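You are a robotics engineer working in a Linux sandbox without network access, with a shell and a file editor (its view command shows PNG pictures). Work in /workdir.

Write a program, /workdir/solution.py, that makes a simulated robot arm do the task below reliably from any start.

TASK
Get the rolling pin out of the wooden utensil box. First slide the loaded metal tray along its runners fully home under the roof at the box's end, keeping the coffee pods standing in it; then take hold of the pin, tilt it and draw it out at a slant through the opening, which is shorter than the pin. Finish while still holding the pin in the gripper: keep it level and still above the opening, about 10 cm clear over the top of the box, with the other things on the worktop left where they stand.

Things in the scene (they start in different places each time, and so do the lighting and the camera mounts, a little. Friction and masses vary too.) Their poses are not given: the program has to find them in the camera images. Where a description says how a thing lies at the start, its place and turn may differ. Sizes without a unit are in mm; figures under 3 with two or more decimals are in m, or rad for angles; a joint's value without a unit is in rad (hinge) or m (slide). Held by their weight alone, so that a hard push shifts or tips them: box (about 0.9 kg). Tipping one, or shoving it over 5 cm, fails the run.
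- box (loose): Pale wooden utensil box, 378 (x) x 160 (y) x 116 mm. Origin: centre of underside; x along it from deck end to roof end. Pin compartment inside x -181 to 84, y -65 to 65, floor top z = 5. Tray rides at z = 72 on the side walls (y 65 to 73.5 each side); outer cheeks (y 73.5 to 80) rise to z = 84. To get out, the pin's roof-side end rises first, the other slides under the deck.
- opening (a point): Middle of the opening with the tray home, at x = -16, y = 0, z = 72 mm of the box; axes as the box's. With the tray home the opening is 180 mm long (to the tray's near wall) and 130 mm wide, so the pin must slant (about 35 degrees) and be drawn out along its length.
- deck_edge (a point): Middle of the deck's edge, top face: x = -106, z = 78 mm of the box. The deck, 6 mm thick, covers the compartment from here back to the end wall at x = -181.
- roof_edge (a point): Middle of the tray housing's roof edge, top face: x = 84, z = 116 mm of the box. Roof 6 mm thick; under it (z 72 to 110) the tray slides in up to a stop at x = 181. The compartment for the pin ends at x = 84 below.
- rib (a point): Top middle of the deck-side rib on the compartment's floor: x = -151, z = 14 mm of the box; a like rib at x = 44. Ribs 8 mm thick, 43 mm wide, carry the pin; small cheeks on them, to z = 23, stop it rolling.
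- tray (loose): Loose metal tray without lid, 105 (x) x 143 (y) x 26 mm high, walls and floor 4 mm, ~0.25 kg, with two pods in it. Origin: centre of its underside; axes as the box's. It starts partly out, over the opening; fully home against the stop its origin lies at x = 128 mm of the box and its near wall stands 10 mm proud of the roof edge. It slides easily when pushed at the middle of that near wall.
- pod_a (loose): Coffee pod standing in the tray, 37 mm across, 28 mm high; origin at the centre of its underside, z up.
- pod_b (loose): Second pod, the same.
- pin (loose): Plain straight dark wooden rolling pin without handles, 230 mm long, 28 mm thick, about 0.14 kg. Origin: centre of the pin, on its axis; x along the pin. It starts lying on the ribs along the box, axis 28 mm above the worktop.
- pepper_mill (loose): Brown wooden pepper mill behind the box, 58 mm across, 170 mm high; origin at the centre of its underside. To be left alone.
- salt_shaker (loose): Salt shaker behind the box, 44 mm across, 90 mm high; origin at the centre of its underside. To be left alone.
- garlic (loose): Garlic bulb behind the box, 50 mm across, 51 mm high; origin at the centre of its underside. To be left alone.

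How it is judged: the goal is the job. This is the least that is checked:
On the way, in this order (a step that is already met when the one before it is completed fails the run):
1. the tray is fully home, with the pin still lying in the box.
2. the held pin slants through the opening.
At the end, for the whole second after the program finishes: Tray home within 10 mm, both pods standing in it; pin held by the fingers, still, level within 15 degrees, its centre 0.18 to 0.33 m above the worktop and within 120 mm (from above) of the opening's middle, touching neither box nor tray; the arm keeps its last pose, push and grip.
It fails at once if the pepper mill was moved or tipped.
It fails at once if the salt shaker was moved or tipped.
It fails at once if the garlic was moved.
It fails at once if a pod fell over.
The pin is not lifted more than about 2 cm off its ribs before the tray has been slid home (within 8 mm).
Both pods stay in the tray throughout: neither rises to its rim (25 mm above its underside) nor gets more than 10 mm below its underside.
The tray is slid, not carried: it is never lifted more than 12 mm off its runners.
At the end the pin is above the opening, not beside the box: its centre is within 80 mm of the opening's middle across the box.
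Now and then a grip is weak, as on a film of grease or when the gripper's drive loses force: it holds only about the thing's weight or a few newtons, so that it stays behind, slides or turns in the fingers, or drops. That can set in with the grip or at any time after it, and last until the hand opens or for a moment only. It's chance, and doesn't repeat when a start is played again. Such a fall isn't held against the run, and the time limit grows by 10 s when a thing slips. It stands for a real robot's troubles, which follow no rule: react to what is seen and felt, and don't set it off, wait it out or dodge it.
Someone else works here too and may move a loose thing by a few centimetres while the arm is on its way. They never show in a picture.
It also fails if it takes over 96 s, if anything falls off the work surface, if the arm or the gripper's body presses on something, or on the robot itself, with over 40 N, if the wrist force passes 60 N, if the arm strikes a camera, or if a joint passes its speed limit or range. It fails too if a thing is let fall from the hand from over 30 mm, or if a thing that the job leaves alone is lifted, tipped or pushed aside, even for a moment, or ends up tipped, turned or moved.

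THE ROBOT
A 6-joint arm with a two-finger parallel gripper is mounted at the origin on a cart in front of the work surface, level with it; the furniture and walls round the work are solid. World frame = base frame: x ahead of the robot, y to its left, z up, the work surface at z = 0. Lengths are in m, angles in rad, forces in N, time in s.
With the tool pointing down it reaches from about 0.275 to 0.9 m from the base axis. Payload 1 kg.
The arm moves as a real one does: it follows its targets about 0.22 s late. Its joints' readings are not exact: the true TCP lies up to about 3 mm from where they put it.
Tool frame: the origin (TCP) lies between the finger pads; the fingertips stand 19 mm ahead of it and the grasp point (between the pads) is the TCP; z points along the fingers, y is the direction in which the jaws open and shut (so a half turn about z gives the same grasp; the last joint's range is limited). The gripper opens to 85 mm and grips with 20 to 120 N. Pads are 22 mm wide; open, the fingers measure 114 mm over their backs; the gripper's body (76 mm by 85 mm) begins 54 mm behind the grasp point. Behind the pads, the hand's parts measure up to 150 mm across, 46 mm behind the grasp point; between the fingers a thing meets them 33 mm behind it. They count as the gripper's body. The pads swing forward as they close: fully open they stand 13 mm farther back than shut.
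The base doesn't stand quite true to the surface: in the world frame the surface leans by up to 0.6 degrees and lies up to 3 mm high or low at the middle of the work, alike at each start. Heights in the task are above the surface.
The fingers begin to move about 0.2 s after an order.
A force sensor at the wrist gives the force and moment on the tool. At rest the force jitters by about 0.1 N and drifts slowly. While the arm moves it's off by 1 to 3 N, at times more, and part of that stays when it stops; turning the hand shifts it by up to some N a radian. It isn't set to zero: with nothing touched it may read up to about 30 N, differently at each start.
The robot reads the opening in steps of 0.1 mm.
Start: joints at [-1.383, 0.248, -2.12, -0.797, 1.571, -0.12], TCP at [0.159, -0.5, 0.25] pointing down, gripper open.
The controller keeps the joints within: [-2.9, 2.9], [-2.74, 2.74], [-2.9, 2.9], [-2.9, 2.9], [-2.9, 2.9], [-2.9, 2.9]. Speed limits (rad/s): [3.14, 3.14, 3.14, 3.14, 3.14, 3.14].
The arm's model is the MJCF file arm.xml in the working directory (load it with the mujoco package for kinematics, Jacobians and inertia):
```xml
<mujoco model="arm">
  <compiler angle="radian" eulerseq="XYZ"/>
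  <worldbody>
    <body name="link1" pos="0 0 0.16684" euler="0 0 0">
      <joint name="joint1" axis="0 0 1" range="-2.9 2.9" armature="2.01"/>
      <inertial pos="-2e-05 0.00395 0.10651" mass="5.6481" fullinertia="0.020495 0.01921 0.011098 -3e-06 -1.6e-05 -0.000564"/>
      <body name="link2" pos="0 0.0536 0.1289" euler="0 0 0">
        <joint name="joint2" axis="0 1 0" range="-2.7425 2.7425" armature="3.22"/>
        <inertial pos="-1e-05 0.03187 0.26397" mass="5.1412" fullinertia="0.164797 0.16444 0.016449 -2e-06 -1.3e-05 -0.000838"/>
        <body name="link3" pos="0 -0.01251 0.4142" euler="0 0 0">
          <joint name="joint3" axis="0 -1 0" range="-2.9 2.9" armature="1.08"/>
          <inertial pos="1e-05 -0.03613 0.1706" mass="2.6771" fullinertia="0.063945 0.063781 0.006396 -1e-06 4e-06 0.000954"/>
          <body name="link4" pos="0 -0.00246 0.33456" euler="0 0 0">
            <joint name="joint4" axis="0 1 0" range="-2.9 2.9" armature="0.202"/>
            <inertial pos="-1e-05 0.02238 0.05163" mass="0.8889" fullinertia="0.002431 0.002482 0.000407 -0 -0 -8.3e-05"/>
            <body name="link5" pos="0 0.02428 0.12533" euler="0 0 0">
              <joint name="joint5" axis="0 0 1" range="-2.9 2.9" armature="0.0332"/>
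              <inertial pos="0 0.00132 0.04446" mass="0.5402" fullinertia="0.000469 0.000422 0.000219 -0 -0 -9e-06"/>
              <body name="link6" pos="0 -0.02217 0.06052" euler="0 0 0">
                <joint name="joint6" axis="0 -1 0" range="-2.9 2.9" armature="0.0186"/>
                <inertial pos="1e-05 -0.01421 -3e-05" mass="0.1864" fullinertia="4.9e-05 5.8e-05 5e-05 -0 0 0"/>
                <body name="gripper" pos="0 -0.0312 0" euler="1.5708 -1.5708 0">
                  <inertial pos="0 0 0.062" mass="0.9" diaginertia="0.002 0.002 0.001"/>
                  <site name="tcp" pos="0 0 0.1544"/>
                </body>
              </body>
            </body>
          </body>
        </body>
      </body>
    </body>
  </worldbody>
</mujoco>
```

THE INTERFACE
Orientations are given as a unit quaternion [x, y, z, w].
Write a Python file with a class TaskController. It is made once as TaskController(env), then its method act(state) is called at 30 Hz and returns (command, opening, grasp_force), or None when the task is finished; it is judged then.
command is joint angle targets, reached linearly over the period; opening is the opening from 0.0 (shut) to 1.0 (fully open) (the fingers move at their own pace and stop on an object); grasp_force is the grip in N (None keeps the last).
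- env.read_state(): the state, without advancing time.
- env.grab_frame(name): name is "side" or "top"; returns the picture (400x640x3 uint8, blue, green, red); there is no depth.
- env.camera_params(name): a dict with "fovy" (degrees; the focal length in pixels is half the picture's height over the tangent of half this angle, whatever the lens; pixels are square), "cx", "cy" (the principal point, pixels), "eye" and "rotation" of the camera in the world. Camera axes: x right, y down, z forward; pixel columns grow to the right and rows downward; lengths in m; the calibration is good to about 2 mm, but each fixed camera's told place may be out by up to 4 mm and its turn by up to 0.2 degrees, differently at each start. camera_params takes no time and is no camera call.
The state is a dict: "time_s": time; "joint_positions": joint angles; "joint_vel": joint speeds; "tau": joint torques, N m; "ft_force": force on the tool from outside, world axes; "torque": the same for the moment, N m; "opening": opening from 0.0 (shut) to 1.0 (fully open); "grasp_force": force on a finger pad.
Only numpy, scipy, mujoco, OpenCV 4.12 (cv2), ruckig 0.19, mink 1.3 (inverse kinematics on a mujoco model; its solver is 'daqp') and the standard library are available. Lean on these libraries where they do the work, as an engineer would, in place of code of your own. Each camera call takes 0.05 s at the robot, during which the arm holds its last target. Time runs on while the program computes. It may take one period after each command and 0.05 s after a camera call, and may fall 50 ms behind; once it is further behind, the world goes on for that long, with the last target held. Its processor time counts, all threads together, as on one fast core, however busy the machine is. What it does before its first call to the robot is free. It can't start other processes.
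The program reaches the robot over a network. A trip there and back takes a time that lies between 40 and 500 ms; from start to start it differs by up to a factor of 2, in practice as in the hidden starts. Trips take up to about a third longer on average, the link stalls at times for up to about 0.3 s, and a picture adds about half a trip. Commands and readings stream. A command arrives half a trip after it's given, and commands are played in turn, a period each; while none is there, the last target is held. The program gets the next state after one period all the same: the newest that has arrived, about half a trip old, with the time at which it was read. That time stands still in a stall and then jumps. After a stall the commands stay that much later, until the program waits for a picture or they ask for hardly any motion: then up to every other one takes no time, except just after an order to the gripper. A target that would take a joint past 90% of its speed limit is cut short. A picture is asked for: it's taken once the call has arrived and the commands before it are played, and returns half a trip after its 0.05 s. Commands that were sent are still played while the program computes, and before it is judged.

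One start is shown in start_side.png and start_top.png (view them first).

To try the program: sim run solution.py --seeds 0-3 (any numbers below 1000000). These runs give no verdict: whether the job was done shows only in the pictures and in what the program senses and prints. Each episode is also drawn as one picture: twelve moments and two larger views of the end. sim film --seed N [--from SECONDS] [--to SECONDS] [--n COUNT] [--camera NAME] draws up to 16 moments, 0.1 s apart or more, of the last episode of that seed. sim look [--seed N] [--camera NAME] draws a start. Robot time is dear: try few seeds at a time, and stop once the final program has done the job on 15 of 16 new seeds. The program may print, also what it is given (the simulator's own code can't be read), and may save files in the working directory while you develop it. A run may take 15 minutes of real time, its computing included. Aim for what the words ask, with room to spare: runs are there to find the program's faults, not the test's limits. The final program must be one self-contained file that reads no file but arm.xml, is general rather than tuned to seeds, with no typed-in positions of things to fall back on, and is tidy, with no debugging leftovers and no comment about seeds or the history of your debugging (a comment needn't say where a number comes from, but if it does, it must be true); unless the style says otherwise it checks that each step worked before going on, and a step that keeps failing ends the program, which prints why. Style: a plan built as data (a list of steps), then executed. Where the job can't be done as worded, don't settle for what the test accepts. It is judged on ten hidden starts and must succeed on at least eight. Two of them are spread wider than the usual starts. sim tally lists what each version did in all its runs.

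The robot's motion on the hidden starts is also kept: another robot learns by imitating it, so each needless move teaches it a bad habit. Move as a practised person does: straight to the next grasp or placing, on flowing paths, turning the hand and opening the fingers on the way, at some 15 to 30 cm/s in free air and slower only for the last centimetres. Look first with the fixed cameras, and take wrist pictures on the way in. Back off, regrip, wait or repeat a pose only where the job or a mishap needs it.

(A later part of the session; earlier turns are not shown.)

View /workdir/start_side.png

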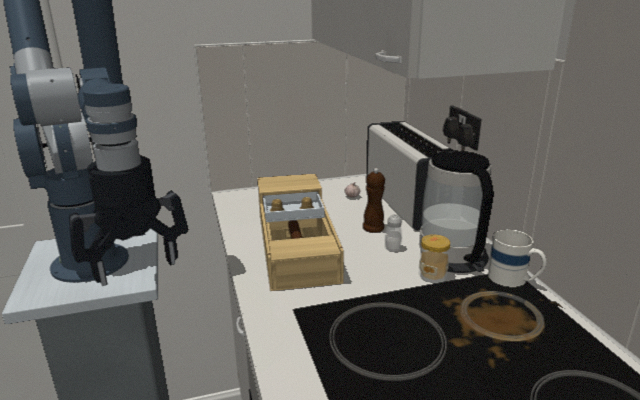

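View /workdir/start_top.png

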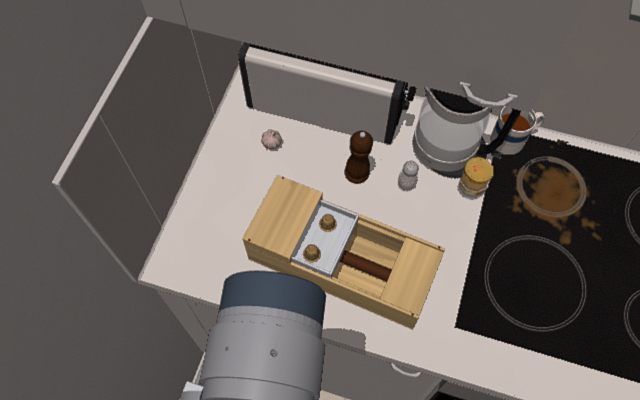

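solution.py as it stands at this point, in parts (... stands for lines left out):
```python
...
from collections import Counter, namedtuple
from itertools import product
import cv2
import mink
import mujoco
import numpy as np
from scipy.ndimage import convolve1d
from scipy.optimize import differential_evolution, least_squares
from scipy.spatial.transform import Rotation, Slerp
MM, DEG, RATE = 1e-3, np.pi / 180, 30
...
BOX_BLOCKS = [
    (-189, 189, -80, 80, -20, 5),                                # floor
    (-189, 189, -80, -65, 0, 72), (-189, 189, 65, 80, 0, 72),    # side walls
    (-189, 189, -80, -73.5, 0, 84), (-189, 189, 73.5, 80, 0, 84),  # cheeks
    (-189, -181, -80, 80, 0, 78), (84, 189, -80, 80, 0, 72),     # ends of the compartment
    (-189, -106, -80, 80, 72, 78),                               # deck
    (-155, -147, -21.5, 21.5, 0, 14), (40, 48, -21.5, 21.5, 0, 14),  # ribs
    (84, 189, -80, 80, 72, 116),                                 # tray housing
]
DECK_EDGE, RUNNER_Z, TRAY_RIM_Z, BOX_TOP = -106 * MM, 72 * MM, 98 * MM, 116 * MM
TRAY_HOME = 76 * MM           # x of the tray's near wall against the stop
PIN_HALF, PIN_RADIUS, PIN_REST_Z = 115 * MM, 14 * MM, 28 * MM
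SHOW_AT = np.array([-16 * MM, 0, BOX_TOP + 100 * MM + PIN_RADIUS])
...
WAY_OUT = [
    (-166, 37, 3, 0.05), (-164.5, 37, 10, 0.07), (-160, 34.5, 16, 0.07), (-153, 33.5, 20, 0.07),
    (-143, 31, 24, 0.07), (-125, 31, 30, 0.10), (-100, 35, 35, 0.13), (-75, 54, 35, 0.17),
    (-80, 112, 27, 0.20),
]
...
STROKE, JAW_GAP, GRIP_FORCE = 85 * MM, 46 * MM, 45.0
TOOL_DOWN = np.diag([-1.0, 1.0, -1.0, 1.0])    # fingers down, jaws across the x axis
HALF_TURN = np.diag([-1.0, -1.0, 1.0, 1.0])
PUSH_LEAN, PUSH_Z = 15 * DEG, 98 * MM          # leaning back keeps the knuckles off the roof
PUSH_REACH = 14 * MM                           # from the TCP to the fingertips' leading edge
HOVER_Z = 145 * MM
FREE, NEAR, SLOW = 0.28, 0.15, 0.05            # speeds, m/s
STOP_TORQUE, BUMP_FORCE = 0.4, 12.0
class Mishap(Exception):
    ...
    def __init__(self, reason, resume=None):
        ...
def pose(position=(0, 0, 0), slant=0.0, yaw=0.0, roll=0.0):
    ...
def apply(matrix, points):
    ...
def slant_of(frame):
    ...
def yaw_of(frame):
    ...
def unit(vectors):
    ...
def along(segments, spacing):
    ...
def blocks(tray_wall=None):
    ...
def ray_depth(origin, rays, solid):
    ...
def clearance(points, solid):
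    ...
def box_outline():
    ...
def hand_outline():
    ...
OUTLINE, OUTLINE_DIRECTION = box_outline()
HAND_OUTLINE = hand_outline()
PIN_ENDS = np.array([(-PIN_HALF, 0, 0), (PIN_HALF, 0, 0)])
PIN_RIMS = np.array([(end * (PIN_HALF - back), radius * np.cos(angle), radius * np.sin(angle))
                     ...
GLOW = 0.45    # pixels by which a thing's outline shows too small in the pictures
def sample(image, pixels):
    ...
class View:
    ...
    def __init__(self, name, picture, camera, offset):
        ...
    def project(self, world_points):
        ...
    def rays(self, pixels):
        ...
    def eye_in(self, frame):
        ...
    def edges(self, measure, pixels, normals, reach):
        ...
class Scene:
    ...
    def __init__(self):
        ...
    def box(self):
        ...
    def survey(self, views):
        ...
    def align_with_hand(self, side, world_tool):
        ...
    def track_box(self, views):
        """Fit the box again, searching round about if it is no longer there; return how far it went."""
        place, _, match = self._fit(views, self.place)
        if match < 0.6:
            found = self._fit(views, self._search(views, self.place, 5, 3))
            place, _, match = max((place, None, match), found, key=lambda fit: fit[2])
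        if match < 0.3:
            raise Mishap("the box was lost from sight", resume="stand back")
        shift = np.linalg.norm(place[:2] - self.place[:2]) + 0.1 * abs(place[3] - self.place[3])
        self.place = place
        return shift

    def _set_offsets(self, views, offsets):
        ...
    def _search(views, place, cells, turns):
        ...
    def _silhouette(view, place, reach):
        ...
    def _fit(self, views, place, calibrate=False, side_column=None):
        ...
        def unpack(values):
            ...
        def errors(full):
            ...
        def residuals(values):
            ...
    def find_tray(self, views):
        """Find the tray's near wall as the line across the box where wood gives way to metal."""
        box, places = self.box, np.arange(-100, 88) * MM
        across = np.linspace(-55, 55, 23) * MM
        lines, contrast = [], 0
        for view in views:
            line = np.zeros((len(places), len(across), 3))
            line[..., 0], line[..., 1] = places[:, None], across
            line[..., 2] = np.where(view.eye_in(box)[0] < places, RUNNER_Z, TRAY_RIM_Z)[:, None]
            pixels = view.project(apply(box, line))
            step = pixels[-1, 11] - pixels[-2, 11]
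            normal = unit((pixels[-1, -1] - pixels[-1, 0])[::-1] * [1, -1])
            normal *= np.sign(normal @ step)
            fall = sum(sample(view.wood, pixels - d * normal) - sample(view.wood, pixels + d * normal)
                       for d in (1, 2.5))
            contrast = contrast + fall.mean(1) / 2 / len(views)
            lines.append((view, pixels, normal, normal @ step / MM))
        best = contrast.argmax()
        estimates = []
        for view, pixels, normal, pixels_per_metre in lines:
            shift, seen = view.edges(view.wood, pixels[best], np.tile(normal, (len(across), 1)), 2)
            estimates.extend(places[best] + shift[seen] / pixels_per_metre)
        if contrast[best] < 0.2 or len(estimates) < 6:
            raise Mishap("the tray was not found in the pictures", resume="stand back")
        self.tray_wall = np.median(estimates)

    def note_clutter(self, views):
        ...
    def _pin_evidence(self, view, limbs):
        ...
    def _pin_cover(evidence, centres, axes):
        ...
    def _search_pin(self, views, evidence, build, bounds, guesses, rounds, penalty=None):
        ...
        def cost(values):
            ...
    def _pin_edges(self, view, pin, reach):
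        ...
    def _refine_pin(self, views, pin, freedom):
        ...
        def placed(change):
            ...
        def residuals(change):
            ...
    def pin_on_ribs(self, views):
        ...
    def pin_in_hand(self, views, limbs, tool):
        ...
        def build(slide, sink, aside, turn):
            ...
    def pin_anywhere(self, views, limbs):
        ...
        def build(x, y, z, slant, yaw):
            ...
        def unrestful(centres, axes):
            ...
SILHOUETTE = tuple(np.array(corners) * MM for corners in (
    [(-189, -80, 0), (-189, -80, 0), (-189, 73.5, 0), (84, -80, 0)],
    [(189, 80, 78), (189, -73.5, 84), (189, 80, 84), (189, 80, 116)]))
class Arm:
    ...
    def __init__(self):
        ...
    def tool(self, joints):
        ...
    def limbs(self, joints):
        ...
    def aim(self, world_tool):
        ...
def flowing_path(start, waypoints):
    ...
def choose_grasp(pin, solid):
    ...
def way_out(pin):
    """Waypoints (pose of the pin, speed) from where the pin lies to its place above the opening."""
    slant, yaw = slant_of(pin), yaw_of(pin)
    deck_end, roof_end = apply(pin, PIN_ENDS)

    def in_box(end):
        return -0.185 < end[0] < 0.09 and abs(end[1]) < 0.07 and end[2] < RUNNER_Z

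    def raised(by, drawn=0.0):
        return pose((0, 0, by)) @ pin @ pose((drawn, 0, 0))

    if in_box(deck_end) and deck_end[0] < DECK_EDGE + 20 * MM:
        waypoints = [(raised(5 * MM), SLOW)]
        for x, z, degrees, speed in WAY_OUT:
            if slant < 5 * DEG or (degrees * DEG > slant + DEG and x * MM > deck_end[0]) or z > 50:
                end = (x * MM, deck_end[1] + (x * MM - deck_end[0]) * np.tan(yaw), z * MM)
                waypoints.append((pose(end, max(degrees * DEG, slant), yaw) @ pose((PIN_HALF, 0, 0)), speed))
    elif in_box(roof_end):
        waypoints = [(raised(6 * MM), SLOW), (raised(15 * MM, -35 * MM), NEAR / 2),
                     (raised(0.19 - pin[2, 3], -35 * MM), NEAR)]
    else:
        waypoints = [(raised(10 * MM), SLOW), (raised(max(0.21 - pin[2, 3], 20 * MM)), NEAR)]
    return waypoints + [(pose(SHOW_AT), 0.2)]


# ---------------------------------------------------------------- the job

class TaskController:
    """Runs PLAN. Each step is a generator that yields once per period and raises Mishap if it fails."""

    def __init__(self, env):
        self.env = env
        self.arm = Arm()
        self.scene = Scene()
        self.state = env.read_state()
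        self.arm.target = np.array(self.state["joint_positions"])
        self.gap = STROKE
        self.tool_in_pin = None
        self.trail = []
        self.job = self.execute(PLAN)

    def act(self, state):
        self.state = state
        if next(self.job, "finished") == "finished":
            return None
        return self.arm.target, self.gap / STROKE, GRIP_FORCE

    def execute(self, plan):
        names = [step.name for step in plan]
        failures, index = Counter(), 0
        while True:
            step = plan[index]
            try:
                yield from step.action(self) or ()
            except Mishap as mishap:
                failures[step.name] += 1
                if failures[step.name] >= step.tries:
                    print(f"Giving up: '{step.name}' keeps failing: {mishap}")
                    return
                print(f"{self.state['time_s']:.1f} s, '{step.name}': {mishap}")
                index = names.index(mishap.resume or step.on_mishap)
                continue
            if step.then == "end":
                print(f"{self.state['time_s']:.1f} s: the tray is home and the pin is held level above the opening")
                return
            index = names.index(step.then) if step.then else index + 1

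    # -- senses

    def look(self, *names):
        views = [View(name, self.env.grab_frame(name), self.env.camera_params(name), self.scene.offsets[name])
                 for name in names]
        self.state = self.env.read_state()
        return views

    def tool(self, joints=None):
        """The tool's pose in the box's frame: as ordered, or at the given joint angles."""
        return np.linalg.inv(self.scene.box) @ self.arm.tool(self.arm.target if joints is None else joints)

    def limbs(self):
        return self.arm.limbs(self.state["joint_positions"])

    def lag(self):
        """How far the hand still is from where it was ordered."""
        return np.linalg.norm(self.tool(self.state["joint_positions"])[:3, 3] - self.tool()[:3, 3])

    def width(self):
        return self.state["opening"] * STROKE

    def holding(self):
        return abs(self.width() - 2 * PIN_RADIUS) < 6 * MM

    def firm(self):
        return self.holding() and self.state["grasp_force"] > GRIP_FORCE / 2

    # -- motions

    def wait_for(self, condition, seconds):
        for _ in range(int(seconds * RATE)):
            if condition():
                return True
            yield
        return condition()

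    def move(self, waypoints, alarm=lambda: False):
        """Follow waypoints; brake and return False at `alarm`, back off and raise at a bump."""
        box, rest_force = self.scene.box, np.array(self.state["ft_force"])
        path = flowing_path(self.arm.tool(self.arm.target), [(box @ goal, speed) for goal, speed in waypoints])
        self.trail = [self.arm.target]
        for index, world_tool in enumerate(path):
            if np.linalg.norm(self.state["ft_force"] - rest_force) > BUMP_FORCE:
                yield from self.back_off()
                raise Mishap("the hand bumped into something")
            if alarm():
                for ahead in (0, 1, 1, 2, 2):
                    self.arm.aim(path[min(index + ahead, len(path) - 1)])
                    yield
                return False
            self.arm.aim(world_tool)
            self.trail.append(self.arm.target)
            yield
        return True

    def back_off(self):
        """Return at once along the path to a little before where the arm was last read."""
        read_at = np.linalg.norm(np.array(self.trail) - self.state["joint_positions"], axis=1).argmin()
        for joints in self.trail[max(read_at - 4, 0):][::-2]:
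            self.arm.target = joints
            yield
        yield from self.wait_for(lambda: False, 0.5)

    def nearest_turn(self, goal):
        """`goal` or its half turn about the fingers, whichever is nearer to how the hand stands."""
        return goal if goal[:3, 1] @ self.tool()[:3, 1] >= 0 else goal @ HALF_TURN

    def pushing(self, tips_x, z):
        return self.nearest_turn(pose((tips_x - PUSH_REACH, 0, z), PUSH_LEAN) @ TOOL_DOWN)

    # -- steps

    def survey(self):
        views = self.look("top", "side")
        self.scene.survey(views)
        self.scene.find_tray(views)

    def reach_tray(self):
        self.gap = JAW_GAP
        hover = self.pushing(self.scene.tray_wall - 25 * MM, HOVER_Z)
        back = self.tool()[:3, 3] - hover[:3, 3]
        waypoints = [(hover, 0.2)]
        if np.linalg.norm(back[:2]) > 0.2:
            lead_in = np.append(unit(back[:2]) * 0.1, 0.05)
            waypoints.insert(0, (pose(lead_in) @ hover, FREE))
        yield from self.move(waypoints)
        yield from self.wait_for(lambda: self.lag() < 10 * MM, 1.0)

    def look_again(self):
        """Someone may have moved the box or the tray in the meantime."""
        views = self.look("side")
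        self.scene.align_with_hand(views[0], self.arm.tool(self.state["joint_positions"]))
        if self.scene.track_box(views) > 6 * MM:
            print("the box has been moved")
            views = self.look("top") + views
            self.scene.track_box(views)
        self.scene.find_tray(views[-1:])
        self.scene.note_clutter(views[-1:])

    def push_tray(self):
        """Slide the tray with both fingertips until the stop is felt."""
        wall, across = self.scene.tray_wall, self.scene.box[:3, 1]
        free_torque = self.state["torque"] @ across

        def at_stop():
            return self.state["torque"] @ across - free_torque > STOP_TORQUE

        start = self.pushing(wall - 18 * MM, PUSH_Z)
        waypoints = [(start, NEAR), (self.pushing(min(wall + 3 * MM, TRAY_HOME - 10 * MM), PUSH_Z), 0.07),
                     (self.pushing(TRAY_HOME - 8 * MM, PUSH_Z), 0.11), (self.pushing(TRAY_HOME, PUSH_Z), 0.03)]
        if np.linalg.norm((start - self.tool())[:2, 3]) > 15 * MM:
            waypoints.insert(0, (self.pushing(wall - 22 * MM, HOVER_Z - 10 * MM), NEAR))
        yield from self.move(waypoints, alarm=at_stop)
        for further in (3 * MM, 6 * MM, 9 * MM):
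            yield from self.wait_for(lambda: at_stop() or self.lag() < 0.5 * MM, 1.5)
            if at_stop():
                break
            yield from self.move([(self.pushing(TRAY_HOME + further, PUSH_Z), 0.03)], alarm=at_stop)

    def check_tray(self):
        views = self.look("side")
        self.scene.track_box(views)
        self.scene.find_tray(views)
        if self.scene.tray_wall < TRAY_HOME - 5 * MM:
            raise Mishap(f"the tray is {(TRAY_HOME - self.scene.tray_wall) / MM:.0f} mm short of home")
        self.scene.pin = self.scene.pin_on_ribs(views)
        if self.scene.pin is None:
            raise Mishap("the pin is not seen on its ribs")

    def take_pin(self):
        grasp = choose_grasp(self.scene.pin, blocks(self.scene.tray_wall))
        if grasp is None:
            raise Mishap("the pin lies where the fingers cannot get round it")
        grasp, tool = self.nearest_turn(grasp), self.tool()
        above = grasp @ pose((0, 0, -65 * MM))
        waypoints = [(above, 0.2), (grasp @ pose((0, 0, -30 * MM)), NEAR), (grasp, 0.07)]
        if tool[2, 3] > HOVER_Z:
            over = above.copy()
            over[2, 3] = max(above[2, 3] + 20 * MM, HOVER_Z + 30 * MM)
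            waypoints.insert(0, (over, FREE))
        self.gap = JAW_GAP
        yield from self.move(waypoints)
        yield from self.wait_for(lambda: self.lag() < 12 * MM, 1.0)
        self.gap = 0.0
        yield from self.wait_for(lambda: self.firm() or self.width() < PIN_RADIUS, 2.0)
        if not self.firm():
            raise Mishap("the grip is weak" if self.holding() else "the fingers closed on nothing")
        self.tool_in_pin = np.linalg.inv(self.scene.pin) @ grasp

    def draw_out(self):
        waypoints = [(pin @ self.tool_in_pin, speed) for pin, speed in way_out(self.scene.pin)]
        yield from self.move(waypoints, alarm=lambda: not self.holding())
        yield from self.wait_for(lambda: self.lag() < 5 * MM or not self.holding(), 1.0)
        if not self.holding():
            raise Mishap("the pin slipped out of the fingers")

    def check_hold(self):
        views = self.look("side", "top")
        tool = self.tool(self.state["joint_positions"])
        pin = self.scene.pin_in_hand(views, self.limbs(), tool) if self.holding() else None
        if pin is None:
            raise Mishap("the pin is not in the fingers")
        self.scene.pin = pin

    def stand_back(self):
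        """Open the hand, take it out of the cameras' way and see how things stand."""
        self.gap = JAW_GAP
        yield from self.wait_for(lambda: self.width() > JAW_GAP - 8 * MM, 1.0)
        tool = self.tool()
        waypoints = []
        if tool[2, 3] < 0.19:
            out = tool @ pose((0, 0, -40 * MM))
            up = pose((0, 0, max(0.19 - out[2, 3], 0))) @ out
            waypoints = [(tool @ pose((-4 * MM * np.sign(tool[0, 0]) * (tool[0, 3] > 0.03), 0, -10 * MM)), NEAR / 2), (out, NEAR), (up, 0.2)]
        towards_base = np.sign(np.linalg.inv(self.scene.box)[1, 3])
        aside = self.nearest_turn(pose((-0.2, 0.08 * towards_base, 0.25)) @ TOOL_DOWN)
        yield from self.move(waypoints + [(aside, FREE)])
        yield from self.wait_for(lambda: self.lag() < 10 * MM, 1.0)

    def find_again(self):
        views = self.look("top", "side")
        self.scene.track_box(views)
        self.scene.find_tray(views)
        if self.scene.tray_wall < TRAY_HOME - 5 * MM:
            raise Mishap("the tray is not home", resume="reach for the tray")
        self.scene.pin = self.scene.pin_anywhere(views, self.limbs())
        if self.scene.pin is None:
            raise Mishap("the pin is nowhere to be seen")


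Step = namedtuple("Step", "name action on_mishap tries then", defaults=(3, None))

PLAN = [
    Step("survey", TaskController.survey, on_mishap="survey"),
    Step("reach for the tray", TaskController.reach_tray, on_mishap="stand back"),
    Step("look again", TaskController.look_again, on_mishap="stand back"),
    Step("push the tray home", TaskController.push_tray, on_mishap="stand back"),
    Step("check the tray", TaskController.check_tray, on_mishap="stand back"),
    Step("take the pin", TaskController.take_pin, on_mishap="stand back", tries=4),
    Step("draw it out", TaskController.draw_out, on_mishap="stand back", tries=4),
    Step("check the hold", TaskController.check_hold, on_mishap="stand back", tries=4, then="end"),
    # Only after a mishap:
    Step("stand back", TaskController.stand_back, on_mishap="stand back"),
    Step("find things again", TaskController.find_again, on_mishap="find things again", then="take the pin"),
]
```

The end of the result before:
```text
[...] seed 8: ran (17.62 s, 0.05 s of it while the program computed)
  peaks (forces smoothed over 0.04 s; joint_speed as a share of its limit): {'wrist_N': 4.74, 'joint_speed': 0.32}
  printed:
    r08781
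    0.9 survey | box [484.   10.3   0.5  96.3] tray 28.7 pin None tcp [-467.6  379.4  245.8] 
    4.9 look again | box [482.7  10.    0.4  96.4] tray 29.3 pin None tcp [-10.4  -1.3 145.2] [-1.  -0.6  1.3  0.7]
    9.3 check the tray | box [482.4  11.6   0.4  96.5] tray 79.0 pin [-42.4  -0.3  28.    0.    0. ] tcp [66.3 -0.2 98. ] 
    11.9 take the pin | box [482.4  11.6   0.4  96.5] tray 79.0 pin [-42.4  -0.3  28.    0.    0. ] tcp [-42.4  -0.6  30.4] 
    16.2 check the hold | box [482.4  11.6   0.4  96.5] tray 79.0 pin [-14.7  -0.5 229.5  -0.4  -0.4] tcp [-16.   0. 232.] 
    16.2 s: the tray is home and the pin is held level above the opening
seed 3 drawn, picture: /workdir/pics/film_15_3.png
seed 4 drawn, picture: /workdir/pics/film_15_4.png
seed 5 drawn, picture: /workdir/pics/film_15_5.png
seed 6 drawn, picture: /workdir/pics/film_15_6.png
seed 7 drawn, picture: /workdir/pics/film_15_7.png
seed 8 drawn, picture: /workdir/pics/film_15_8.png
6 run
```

```bash
cd /workdir; python3 - <<'E'
s=open('solution.py').read()
s=s.replace(', resume="stand back")',')')
a=s.index("    def draw_out");b=s.index("    def find_again")
s=s[:a]+'''    def draw_out(self):
        def slipping():
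            low_end = apply(self.carried_pin(self.state["joint_positions"]), PIN_ENDS)[:, 2].min()
            return not self.holding() or (not self.firm() and low_end < RUNNER_Z)

        self.corrected = False
        finished = yield from self.carry(way_out(self.scene.pin), alarm=slipping)
        if not self.holding():
            raise Mishap("the pin slipped out of the fingers", resume="stand back")
        if not finished:
            raise Mishap("the grip went weak")

    def check_hold(self):
        """See how the pin sits in the fingers; it may have slid or turned unfelt."""
        yield from self.wait_for(lambda: self.lag() < 5 * MM, 1.0)
        views, joints = self.look("side", "top"), self.state["joint_positions"]
        if not self.holding():
            raise Mishap("the pin slipped out of the fingers", resume="stand back")
        expected, tool = self.carried_pin(joints), self.tool(joints)
        pin = self.scene.pin_in_hand(views, self.limbs(), tool)
        if pin is None:
            raise Mishap("the pin is felt but not seen in the fingers", resume="check the hold")
        self.scene.pin, self.tool_in_pin = pin, np.linalg.inv(pin) @ tool
        shift = abs(apply(np.linalg.inv(expected), pin[:3, 3]))
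        slipped = abs(slant_of(pin) - slant_of(expected)) > 6 * DEG or shift[0] > 20 * MM or shift[2] > 8 * MM
        if not self.firm():
            raise Mishap("the grip has gone weak")
        if not slipped and abs(slant_of(pin)) < 6 * DEG:
            return
        at_tips = abs(self.tool_in_pin[2, 3]) > 13 * MM
        if self.corrected or at_tips or self.tool_in_pin[2, 2] > -np.cos(40 * DEG):
            raise Mishap("the pin does not stay put in the fingers")
        raise Mishap("the pin has shifted in the fingers", resume="level it")

    def level(self):
        self.corrected = True
        yield from self.carry([(pose(SHOW_AT), NEAR)], alarm=lambda: not self.holding())

    def put_back(self):
        """Lower the pin the way it came."""
        way_back = [(self.tool(joints), 0.08) for joints in self.trail[::4][::-1]]
        yield from self.move(way_back, alarm=lambda: not self.holding())
        yield from self.wait_for(lambda: self.lag() < 3 * MM, 1.0)

    def lean_in_box(self):
        """Stand the pin's lower end in the box and rest it on the opening's edge, so it can be let go."""
        pin, tool = self.scene.pin, self.tool()
        way, foot_x, rest = (1, -85 * MM, 35 * DEG) if slant_of(pin) > -15 * DEG else (-1, 22 * MM, 32 * DEG)
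        steep = max(way * slant_of(pin), rest + 3 * DEG)
        hand = pose(slant=way * steep) @ self.tool_in_pin
        low_end = apply(pin, PIN_ENDS)[:, 2].min()
        stages = [(foot_x + way * 15 * MM, min(low_end, 0.1), steep, NEAR), (foot_x, 45 * MM, steep, NEAR)]
        stages += [(foot_x, 9 * MM + PIN_RADIUS * np.cos(slant), slant, 0.06) for slant in np.linspace(steep, rest, 5)]
        waypoints = []
        for x, z, slant, speed in stages:
            goal = pose((x, 0, z), way * slant) @ pose((way * PIN_HALF, 0, 0)) @ self.tool_in_pin
            goal[:3, :3] = hand[:3, :3]    # a steeply hanging pin swivels in the fingers
            waypoints.append((goal, speed))
        yield from self.move(waypoints, alarm=lambda: not self.holding())
        yield from self.wait_for(lambda: self.lag() < 3 * MM, 1.0)

    def stand_back(self):
        """Open the hand and take it out of the cameras' way."""
        self.gap = JAW_GAP
        yield from self.wait_for(lambda: self.width() > JAW_GAP - 8 * MM, 1.5)
        waypoints = []
        if self.tool()[2, 3] < 0.18:
            out = self.tool() @ pose((0, 0, -40 * MM))
            waypoints = [(out, NEAR), (pose((0, 0, max(0.18 - out[2, 3], 0))) @ out, 0.2)]
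        towards_base = np.sign(np.linalg.inv(self.scene.box)[1, 3])
        aside = self.nearest_turn(pose((-0.2, 0.08 * towards_base, 0.25)) @ TOOL_DOWN)
        yield from self.move(waypoints + [(aside, FREE)])
        yield from self.wait_for(lambda: self.lag() < 10 * MM, 1.0)

'''+s[b:]
s=s.replace('''    def nearest_turn''','''    def carry(self, pin_waypoints, alarm):
        return self.move([(pin @ self.tool_in_pin, speed) for pin, speed in pin_waypoints], alarm)

    def nearest_turn''')
s=s.replace('''    def width(self)''','''    def carried_pin(self, joints):
        return self.tool(joints) @ np.linalg.inv(self.tool_in_pin)

    def width(self)''')
s=s.replace("        self.trail = []\n","        self.corrected = False    # whether the pin has been levelled once already in this grip\n        self.trail = []           # the joint targets of the last move\n")
s=s.replace('''        for joints in self.trail[max(read_at - 4, 0):][::-2]:
            self.arm.target = joints
            yield
''','''        while len(self.trail) > max(read_at - 4, 1):
            self.trail = self.trail[:-2] or self.trail[:1]
            self.arm.target = self.trail[-1]
            yield
''')
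a=s.index('    Step("take the pin"')
s=s[:a]+'''    Step("take the pin", TaskController.take_pin, on_mishap="stand back", tries=4),
    Step("draw it out", TaskController.draw_out, on_mishap="put it back", tries=4),
    Step("check the hold", TaskController.check_hold, on_mishap="lean it in the box", tries=5, then="end"),
    # Only after a mishap:
    Step("level it", TaskController.level, on_mishap="check the hold", then="check the hold"),
    Step("put it back", TaskController.put_back, on_mishap="stand back", then="stand back"),
    Step("lean it in the box", TaskController.lean_in_box, on_mishap="stand back"),
    Step("stand back", TaskController.stand_back, on_mishap="stand back"),
    Step("find things again", TaskController.find_again, on_mishap="find things again", tries=4, then="take the pin"),
]
'''
open('solution.py','w').write(s)
E
mk(){ (cat solution.py wrap.txt; echo "DROP=lambda s:$2; DROP_TICKS=$3; DROP_GAP=$4") > $1.py; }
mk d1 0.060 15 31; mk d2 0.095 15 31; mk d3 0.17 15 31; mk d4 0.228 15 31
sim run d1.py --seeds 10; sim run d2.py --seeds 11; sim run d3.py --seeds 12; sim run d4.py --seeds 13
```

```text
seed 10: ran (54.56 s, 1.42 s of it while the program computed)
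  peaks (forces smoothed over 0.04 s; joint_speed as a share of its limit): {'wrist_N': 6.14, 'joint_speed': 0.34}
  printed:
    r39656
    0.9 survey | box [516.9   9.8   2.4  81.7] tray 8.5 pin None tcp [-552.2  282.2  243.9] 
    4.6 look again | box [516.7   9.5   2.4  81.9] tray 10.1 pin None tcp [-30.4   0.  145.1] [-0.3 -0.6 -0.7 -0.7]
    8.3 check the tray | box [517.2  12.    2.4  81.9] tray 77.8 pin None tcp [62.2 -0.  98. ] 
    8.3 s, 'check the tray': the pin is not seen on its ribs
    11.8 find things again | box [517.3  13.6   2.4  81.9] tray 75.7 pin [-43.1  -0.2  28.8  -0.9   0.3] tcp [-201.6   79.9  250. ] 
    15.2 take the pin | box [517.3  13.6   2.4  81.9] tray 75.7 pin [-43.1  -0.2  28.8  -0.9   0.3] tcp [-42.8  -0.5  31.2] 
    16.8 s, 'draw it out': the grip went weak
    21.8 find things again | box [517.4  13.6   2.4  81.9] tray 75.5 pin [-47.2   4.   40.3  -7.1  -2.8] tcp [-200.    80.1  249.9] 
    25.0 take the pin | box [517.4  13.6   2.4  81.9] tray 75.5 pin [-47.2   4.   40.3  -7.1  -2.8] tcp [-46.9   2.9  43.4] 
    29.7 check the hold | box [517.4  13.6   2.4  81.9] tray 75.5 pin [-16.   -1.2 214.4   0.9   0.3] tcp [-16.   0. 232.] 
    29.7 s, 'check the hold': the pin does not stay put in the fingers
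    36.0 find things again | box [515.7  13.5   2.4  81.4] tray 76.3 pin [-22.7  22.1  56.  -18.   -5.1] tcp [-200.4   76.5  249.9] 
    39.4 take the pin | box [515.7  13.5   2.4  81.4] tray 76.3 pin [-22.7  22.1  56.  -18.   -5.1] tcp [-22.2  21.5  58. ] 
    39.4 s, 'take the pin': the fingers closed on nothing
    43.6 find things again | box [515.7  13.6   2.4  81.4] tray 76.5 pin [-33.7  36.4  38.6  -9.7   6.8] tcp [-200.    80.1  250. ] 
    46.9 take the pin | box [515.7  13.6   2.4  81.4] tray 76.5 pin [-33.7  36.4  38.6  -9.7   6.8] tcp [-61.6  29.1  51.6] 
    46.9 s, 'take the pin': the fingers closed on nothing
    51.1 find things again | box [515.7  13.5   2.4  81.4] tray 76.5 pin [-41.1  46.4  41.1  -9.2   2.3] tcp [-200.    79.9  250. ] 
    51.1 take the pin | box [515.7  13.5   2.4  81.4] tray 76.5 pin [-41.1  46.4  41.1  -9.2   2.3] tcp [-200.    79.9  250. ] 
    51.1 s, 'take the pin': the pin lies where the fingers cannot get round it
    52.8 find things again | box [515.7  13.6   2.4  81.4] tray 76.6 pin [-44.5  40.7  26.3  -0.4   5.6] tcp [-200.   80.  250.] 
    52.8 take the pin | box [515.7  13.6   2.4  81.4] tray 76.6 pin [-44.5  40.7  26.3  -0.4   5.6] tcp [-200.   80.  250.] 
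    Giving up: 'take the pin' keeps failing: the pin lies where the fingers cannot get round it
seed 10 drawn, picture: /workdir/pics/film_16_10.png
1 run
seed 11: ran (36.88 s, 0.63 s of it while the program computed)
  peaks (forces smoothed over 0.04 s; joint_speed as a share of its limit): {'wrist_N': 19.08, 'joint_speed': 0.35}
  printed:
    r08045
    0.6 survey | box [467.6  54.3   0.9  79.1] tray -9.7 pin None tcp [-598.9  199.9  245.4] 
    4.0 look again | box [468.7  53.7   1.1  79.3] tray -9.9 pin None tcp [-48.9   1.6 145.3] [-0.8  2.1  0.1 -1.4]
    7.3 check the tray | box [468.9  54.6   1.1  79.4] tray 75.8 pin [-55.1  -0.5  28.    0.    0. ] tcp [62.6 -0.3 97.9] 
    9.6 take the pin | box [468.9  54.6   1.1  79.4] tray 75.8 pin [-55.1  -0.5  28.    0.    0. ] tcp [-55.   -0.7  30.5] 
    10.1 s, 'draw it out': the grip went weak
    14.2 find things again | box [469.4  54.8   1.1  79.1] tray 75.8 pin [-53.2   3.9  41.2  -7.   -1.9] tcp [-200.5   80.   249.6] 
    17.2 take the pin | box [469.4  54.8   1.1  79.1] tray 75.8 pin [-53.2   3.9  41.2  -7.   -1.9] tcp [-53.    2.7  44.2] 
    18.1 s, 'draw it out': the grip went weak
    22.2 find things again | box [467.5  55.2   1.1  78.4] tray 75.8 pin [-42.7  12.4  62.3 -22.3  -8.5] tcp [-200.8   76.   249.6] 
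    25.2 take the pin | box [467.5  55.2   1.1  78.4] tray 75.8 pin [-42.7  12.4  62.3 -22.3  -8.5] tcp [-41.8  12.1  64.4] 
    25.2 s, 'take the pin': the fingers closed on nothing
    28.7 find things again | box [467.5  55.2   1.1  78.4] tray 75.8 pin [-52.6   1.5  31.3  -1.6  -0.7] tcp [-199.8   80.5  249.5] 
    31.6 take the pin | box [467.5  55.2   1.1  78.4] tray 75.8 pin [-52.6   1.5  31.3  -1.6  -0.7] tcp [-52.    1.   33.9] 
    35.4 check the hold | box [467.5  55.2   1.1  78.4] tray 75.8 pin [-16.7   0.3 225.9   1.2   0.3] tcp [-16.    0.1 231.8] 
    35.4 s: the tray is home and the pin is held level above the opening
seed 11 drawn, picture: /workdir/pics/film_17_11.png
1 run
seed 12: ran (26.05 s, 0.24 s of it while the program computed)
  peaks (forces smoothed over 0.04 s; joint_speed as a share of its limit): {'wrist_N': 4.81, 'joint_speed': 0.33}
  printed:
    r44808
    0.8 survey | box [446.  -16.    1.3  82.4] tray 0.5 pin None tcp [-514.   221.7  245. ] 
    4.1 look again | box [446.1 -16.1   1.3  82.6] tray 0.6 pin None tcp [-38.6   0.4 145.2] [-0.3 -0.6 -1.4  0.3]
    7.2 check the tray | box [446.  -16.3   1.3  82.6] tray 76.3 pin [-52.   -0.2  28.    0.    0. ] tcp [61.8  0.2 97.7] 
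    9.6 take the pin | box [446.  -16.3   1.3  82.6] tray 76.3 pin [-52.   -0.2  28.    0.    0. ] tcp [-52.   -0.4  30.3] 
    13.8 check the hold | box [446.  -16.3   1.3  82.6] tray 76.3 pin [-52.   -0.2  28.    0.    0. ] tcp [-16.   0. 232.] 
    13.8 s, 'check the hold': the pin slipped out of the fingers
    17.0 find things again | box [446.6 -15.2   1.3  82.4] tray 75.9 pin [-32.3   1.6  28.    1.5  -0.8] tcp [-201.5   79.7  250. ] 
    20.2 take the pin | box [446.6 -15.2   1.3  82.4] tray 75.9 pin [-32.3   1.6  28.    1.5  -0.8] tcp [-32.4   1.3  30.4] 
    24.6 check the hold | box [446.6 -15.2   1.3  82.4] tray 75.9 pin [-16.7  -0.  226.5   1.2   0.2] tcp [-16.   0. 232.] 
    24.6 s: the tray is home and the pin is held level above the opening
seed 12 drawn, picture: /workdir/pics/film_18_12.png
1 run
seed 13: ran (23.48 s, 0.52 s of it while the program computed)
  peaks (forces smoothed over 0.04 s; joint_speed as a share of its limit): {'wrist_N': 5.2, 'joint_speed': 0.34}
  printed:
    r19569
    0.6 survey | box [518.6  26.3   2.   84.3] tray -12.9 pin None tcp [-555.8  306.3  244.3] 
    4.0 look again | box [517.3  26.2   1.9  84.3] tray -10.7 pin None tcp [-52.1  -0.9 145.4] [ 0.1 -1.9 -0.  -0.2]
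    7.7 check the tray | box [517.4  26.6   1.9  84.3] tray 78.6 pin [-44.1  -0.8  28.    0.    0. ] tcp [63.9 -0.2 98. ] 
    9.9 take the pin | box [517.4  26.6   1.9  84.3] tray 78.6 pin [-44.1  -0.8  28.    0.    0. ] tcp [-44.1  -1.1  30.5] 
    13.7 check the hold | box [517.4  26.6   1.9  84.3] tray 78.6 pin [-44.1  -0.8  28.    0.    0. ] tcp [-16.    0.1 231.8] 
    13.7 s, 'check the hold': the pin slipped out of the fingers
    16.6 find things again | box [517.6  28.5   1.9  84.3] tray 76.7 pin [-17.7   2.3 109.9  10.5  -0.5] tcp [-202.2   79.7  250. ] 
    19.4 take the pin | box [517.6  28.5   1.9  84.3] tray 76.7 pin [-17.7   2.3 109.9  10.5  -0.5] tcp [-18.1   2.1 112.3] 
    22.0 check the hold | box [517.6  28.5   1.9  84.3] tray 76.7 pin [-14.9   0.2 229.7  -0.2  -0.1] tcp [-16.    0.  231.9] 
    22.0 s: the tray is home and the pin is held level above the opening
seed 13 drawn, picture: /workdir/pics/film_19_13.png
1 run
```

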